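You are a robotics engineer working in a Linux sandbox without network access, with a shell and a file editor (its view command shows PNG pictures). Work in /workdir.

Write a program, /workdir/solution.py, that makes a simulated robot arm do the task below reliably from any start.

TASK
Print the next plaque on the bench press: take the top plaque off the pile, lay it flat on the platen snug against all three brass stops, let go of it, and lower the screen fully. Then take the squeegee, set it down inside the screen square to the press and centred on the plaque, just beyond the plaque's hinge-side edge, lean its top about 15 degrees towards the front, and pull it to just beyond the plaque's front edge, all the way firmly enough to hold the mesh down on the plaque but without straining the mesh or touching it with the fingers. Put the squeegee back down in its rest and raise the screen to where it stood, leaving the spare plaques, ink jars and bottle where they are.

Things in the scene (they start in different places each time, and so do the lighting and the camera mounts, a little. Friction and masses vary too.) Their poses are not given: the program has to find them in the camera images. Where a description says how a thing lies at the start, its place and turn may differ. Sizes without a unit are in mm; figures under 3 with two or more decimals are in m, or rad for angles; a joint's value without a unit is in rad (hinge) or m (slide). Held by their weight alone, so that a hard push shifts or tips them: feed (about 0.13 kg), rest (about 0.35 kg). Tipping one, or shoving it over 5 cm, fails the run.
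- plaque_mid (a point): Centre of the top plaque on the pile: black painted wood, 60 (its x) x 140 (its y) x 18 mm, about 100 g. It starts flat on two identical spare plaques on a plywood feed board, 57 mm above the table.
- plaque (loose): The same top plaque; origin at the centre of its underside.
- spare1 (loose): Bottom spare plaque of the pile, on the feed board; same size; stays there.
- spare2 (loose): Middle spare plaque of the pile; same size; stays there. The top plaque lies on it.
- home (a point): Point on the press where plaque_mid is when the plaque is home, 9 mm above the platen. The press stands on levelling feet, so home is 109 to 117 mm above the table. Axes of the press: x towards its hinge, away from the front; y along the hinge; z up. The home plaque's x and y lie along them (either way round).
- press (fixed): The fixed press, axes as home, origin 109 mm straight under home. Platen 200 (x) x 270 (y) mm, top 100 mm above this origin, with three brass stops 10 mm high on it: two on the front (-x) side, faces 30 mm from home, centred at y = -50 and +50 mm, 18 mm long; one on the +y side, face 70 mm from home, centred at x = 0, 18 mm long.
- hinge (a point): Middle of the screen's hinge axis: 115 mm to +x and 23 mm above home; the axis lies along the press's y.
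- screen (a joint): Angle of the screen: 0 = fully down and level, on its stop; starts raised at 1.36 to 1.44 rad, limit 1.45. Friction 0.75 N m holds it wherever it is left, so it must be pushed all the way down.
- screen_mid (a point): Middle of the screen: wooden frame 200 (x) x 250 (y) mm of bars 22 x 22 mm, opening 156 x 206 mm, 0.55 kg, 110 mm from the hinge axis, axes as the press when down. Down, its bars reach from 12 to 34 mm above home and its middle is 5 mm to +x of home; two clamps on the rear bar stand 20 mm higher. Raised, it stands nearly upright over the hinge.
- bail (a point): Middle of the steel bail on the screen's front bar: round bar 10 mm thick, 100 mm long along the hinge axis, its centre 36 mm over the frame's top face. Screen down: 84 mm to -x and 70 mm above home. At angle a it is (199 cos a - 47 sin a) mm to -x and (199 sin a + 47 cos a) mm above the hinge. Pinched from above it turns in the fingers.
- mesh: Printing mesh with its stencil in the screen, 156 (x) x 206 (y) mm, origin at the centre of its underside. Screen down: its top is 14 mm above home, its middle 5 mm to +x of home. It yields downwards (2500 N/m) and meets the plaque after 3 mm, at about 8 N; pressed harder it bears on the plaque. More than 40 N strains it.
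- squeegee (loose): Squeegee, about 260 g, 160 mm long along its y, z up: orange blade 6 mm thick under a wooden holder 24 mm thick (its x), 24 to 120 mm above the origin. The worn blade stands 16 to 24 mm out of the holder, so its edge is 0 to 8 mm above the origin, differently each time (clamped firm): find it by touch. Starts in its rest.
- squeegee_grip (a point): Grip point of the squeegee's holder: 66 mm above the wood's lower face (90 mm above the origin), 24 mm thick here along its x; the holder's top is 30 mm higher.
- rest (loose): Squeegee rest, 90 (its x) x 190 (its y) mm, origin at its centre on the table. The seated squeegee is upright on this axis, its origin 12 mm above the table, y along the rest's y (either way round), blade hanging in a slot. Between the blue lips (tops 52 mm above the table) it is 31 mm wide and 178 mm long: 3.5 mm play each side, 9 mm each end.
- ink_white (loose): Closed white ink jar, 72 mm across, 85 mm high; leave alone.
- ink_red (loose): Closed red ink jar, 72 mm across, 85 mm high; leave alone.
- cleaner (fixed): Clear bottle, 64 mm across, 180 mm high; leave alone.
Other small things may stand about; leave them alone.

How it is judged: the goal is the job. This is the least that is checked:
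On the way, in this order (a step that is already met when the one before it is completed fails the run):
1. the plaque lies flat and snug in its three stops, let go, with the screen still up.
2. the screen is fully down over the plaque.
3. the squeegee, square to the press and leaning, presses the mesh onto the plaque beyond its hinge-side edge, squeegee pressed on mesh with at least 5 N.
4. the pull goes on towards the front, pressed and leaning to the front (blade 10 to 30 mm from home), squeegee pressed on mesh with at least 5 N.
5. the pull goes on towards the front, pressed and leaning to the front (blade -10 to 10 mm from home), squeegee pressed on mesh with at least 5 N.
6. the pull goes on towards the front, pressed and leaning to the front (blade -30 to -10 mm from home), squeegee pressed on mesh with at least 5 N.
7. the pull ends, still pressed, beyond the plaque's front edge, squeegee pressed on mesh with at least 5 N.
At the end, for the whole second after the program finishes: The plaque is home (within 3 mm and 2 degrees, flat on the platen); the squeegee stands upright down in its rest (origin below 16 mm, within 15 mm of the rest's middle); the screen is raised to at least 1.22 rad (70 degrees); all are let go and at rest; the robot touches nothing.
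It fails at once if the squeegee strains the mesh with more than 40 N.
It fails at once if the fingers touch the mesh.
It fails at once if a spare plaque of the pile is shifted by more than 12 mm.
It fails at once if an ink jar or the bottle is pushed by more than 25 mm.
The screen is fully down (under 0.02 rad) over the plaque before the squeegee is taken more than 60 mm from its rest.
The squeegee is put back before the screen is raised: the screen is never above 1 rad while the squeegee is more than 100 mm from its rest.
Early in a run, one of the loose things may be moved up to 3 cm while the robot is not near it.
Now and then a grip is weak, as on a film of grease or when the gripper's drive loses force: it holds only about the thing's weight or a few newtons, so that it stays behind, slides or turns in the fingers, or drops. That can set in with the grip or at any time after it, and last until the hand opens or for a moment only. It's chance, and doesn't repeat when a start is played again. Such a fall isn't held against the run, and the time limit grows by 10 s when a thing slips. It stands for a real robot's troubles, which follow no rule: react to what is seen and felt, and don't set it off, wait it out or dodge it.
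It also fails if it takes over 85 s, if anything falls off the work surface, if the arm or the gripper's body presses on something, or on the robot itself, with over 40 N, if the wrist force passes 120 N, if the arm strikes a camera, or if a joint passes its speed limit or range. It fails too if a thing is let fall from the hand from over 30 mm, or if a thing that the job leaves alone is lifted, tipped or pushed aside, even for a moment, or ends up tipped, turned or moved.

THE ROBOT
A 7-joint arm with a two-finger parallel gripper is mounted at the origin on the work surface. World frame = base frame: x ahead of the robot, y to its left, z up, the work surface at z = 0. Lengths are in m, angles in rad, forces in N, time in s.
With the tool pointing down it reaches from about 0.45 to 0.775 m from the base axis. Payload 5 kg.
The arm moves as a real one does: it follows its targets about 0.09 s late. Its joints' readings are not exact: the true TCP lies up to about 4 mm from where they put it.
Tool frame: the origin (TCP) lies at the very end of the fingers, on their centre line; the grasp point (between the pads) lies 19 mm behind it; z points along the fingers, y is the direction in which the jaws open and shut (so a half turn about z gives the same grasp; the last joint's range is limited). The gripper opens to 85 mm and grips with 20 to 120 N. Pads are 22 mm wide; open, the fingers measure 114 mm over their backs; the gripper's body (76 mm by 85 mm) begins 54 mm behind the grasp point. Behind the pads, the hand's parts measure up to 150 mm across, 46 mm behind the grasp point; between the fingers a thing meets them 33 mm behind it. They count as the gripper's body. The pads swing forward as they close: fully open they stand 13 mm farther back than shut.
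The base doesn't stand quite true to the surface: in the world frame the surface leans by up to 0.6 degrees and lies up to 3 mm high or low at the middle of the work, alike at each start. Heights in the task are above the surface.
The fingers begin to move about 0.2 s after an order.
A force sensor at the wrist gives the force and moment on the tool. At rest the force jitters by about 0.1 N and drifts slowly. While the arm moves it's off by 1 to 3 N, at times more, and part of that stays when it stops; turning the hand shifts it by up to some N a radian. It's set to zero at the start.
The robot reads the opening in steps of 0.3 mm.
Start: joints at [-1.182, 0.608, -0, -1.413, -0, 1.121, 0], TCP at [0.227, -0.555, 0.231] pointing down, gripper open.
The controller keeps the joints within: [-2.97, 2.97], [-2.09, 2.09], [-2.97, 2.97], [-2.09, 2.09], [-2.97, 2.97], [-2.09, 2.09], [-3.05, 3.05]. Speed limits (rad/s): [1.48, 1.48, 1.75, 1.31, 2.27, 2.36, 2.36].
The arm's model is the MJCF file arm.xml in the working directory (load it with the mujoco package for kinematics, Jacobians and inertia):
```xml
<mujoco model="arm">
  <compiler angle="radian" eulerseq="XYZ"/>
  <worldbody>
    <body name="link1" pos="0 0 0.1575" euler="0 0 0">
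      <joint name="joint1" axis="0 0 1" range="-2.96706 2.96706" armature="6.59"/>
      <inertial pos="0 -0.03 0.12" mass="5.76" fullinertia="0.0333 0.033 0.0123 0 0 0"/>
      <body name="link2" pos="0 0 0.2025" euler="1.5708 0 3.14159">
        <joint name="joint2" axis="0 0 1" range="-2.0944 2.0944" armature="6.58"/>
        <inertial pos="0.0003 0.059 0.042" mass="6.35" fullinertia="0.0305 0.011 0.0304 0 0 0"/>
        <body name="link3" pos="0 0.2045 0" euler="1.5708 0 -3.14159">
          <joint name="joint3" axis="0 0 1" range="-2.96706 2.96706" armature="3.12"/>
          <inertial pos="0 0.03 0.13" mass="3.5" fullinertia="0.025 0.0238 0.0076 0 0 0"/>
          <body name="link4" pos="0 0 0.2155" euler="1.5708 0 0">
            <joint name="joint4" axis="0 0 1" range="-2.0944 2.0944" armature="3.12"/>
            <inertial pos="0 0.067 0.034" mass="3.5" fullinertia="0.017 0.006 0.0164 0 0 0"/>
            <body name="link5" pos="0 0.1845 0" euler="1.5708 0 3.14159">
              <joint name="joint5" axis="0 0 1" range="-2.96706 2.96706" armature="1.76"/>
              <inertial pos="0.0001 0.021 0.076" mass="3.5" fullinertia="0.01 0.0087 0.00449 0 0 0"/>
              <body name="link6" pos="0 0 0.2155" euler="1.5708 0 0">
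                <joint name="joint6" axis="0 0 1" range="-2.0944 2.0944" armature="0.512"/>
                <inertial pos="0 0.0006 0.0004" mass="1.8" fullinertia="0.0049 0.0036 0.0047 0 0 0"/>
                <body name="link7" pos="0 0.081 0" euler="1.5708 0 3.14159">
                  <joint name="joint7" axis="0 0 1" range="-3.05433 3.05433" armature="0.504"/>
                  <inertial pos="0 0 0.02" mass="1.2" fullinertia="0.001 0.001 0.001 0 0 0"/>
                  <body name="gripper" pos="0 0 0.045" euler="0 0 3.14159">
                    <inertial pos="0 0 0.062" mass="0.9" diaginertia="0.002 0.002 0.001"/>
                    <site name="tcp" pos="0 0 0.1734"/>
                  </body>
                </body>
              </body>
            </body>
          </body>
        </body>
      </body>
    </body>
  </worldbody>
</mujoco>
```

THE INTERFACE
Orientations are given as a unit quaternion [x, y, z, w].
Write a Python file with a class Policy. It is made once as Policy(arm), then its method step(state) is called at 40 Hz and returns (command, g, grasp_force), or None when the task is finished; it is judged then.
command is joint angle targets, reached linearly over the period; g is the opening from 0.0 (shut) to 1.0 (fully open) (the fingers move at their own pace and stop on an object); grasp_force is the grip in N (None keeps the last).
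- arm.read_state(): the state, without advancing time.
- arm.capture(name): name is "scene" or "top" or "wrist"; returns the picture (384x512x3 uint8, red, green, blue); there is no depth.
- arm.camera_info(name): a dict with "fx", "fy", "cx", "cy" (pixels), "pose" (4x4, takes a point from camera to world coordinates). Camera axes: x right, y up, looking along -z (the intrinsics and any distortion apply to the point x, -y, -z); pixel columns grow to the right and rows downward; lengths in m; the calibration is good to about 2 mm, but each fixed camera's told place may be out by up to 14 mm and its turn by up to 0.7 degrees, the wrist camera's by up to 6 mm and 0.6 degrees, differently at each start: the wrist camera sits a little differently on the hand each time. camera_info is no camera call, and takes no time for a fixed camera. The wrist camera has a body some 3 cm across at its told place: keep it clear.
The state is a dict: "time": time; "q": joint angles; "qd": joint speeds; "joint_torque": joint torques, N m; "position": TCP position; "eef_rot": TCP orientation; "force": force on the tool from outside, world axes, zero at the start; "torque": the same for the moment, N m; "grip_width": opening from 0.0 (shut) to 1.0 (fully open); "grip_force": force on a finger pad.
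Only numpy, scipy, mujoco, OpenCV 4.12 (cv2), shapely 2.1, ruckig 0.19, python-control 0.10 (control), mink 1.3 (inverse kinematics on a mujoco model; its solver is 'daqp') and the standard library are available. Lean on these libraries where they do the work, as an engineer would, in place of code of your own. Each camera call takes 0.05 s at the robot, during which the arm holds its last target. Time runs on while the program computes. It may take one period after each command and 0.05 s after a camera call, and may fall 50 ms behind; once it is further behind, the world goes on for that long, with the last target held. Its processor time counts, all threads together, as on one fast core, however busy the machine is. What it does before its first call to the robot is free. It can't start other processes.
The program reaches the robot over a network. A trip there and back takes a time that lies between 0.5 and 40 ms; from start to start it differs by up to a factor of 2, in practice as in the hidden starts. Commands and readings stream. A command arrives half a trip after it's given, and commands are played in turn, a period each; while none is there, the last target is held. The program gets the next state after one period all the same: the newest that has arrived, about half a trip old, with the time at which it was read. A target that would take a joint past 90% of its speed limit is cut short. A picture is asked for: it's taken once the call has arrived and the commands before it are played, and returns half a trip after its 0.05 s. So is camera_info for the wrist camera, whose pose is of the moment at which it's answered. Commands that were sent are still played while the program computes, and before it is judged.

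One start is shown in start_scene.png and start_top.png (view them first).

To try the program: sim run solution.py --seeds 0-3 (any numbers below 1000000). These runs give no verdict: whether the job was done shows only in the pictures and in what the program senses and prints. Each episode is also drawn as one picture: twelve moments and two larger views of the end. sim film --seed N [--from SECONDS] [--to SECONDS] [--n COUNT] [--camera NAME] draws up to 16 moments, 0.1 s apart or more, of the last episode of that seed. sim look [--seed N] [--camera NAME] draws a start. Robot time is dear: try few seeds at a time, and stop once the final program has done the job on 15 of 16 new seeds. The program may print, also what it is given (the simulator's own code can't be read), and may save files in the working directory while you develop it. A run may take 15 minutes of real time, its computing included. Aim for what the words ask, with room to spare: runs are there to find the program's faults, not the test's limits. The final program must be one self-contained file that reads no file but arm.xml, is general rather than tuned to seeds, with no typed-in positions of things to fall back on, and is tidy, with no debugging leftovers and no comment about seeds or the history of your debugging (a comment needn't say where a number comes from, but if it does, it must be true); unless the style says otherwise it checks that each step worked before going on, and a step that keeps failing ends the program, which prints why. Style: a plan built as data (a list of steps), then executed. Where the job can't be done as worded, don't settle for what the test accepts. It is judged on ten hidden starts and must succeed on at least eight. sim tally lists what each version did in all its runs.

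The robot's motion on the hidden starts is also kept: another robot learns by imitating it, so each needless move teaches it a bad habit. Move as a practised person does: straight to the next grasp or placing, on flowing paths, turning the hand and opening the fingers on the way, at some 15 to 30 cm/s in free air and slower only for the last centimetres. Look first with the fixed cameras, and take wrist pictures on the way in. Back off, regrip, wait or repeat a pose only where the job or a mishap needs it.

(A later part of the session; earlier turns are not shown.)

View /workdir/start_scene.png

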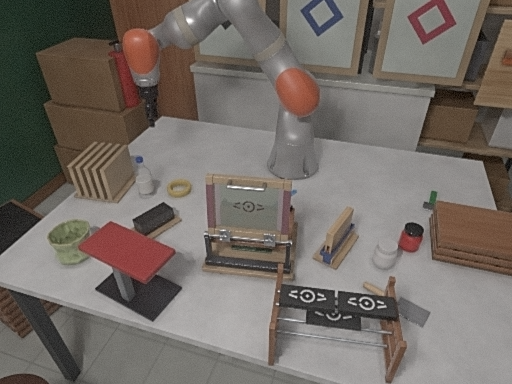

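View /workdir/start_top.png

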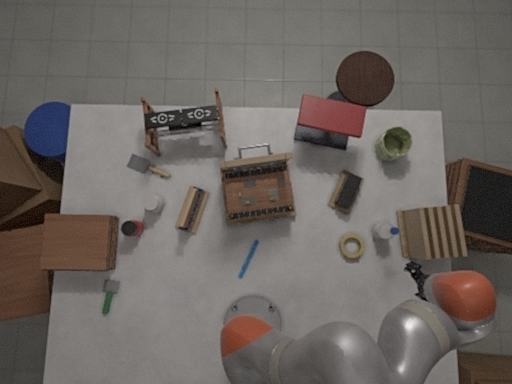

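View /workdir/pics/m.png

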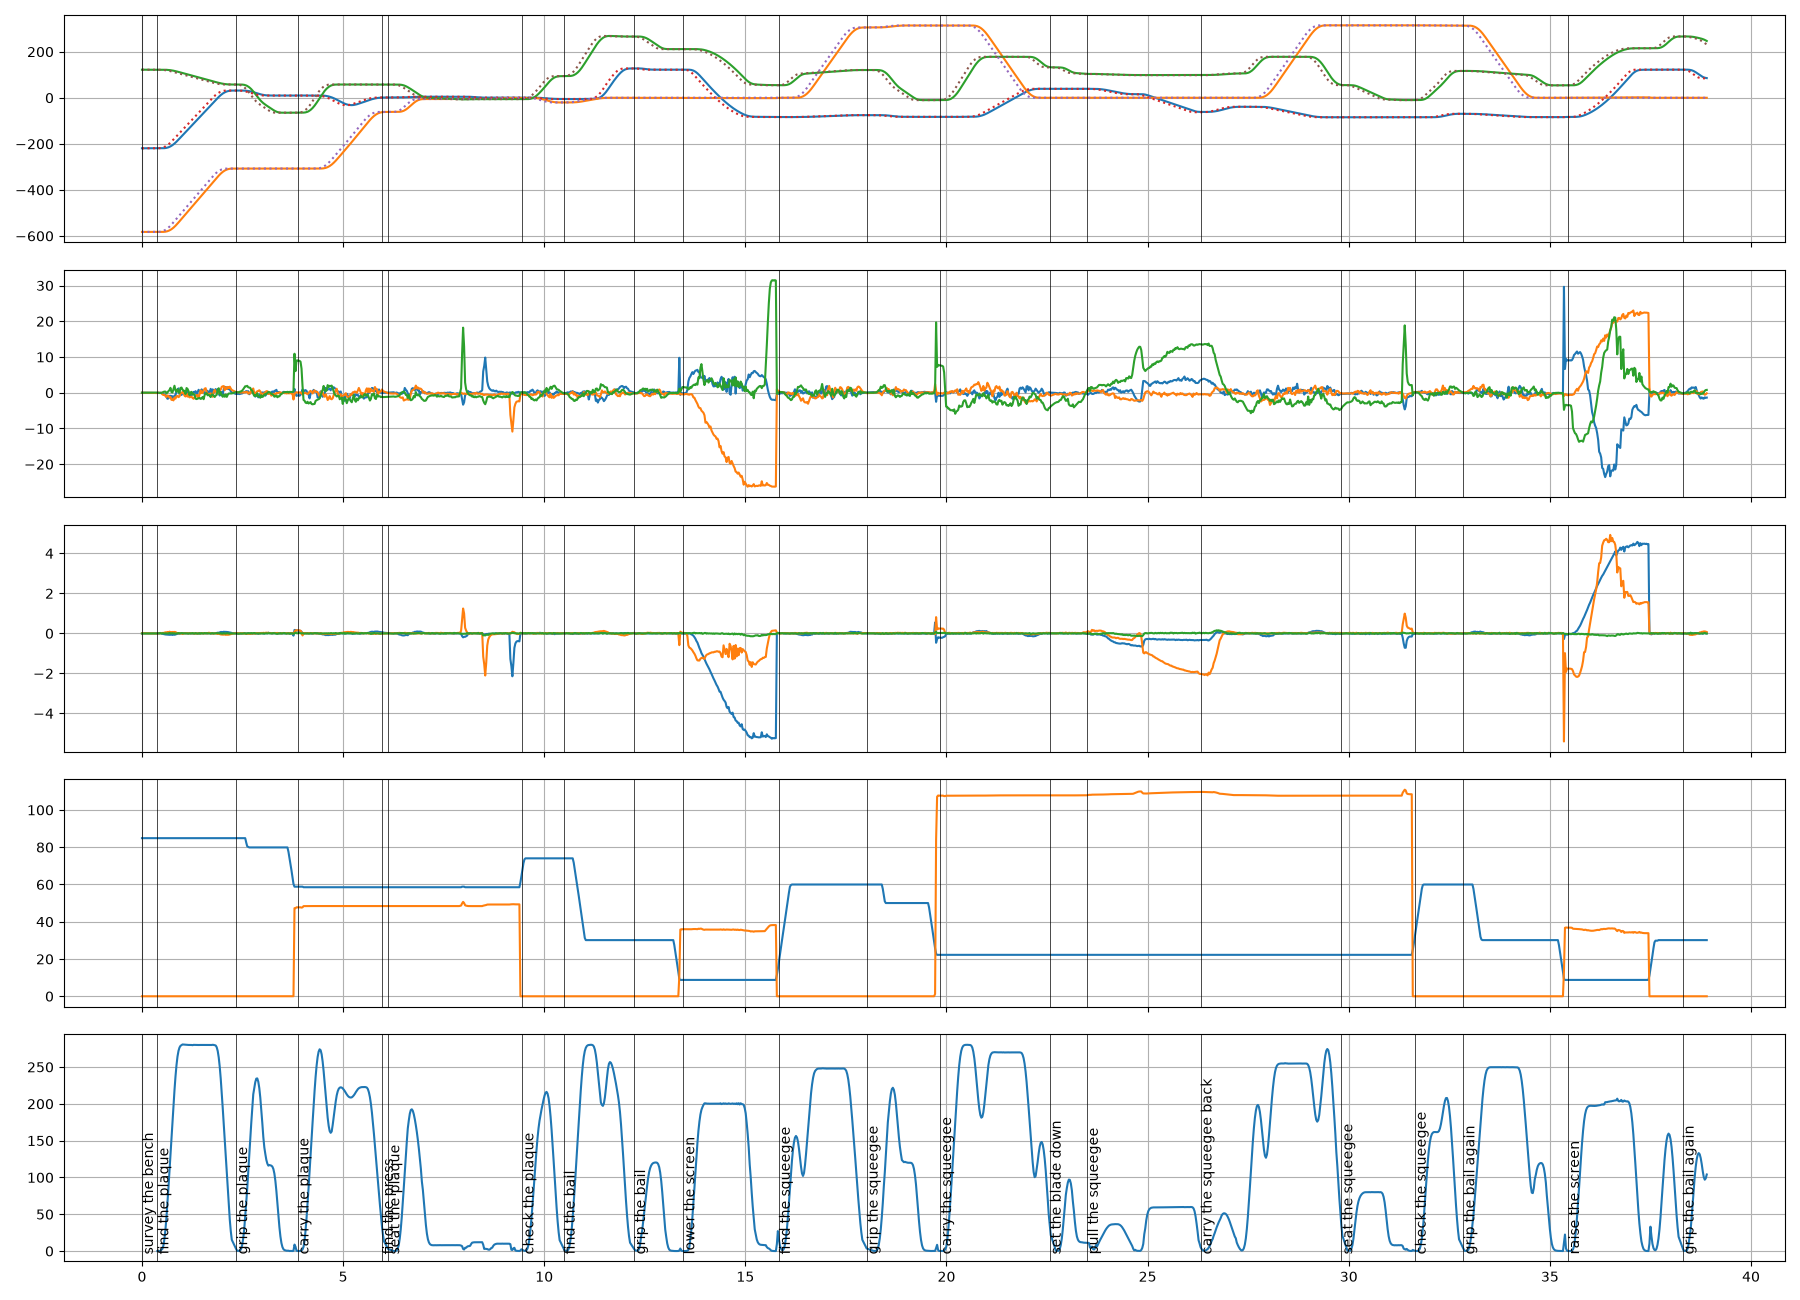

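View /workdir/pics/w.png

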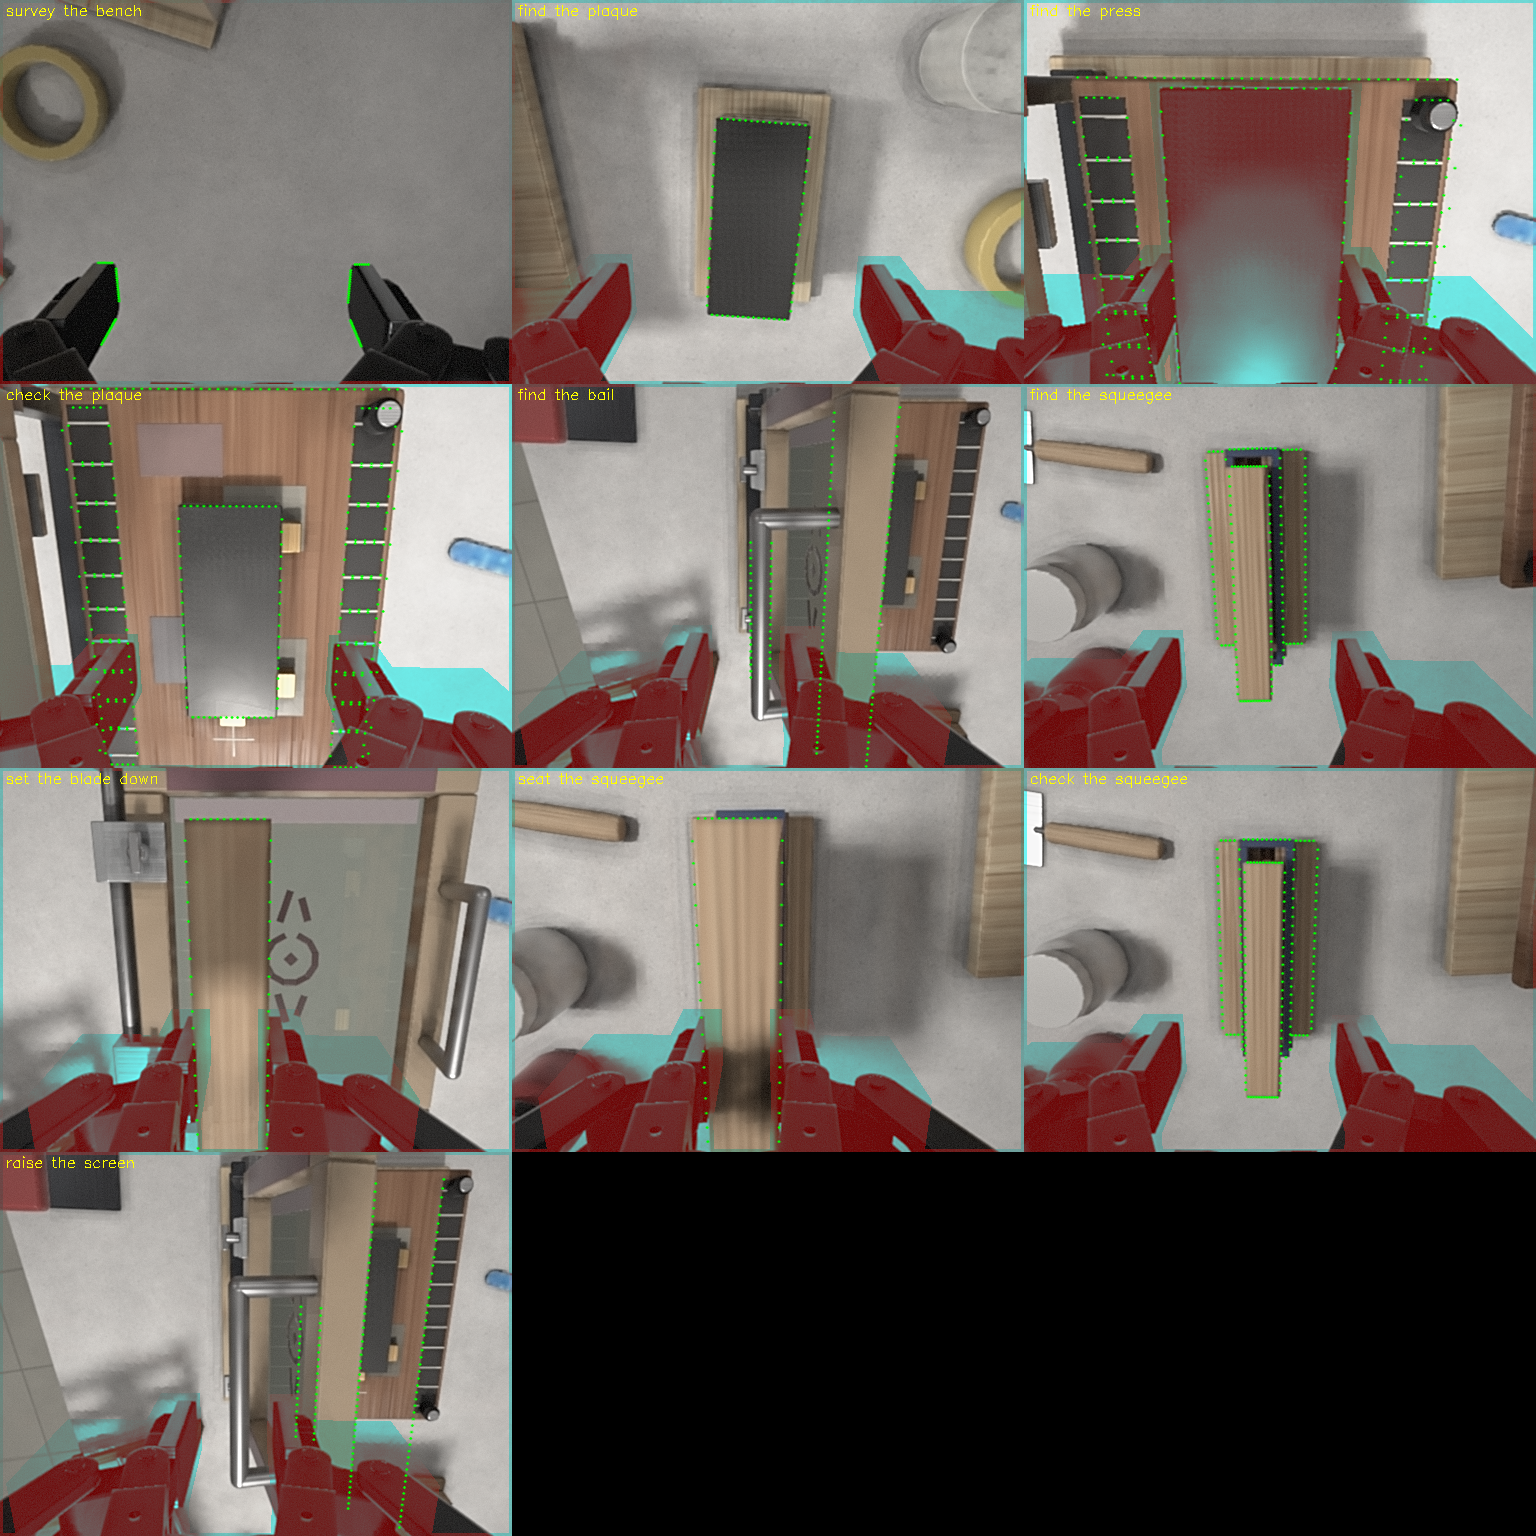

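```bash
cd /workdir; python dev/show.py 2 22.5 28; sim film --seed 2 --from 23.4 --to 27.4 --n 6
```

View /workdir/pics/m.png

View /workdir/pics/film_16_2.png

```text
picture: /workdir/pics/part_0_2.png
```

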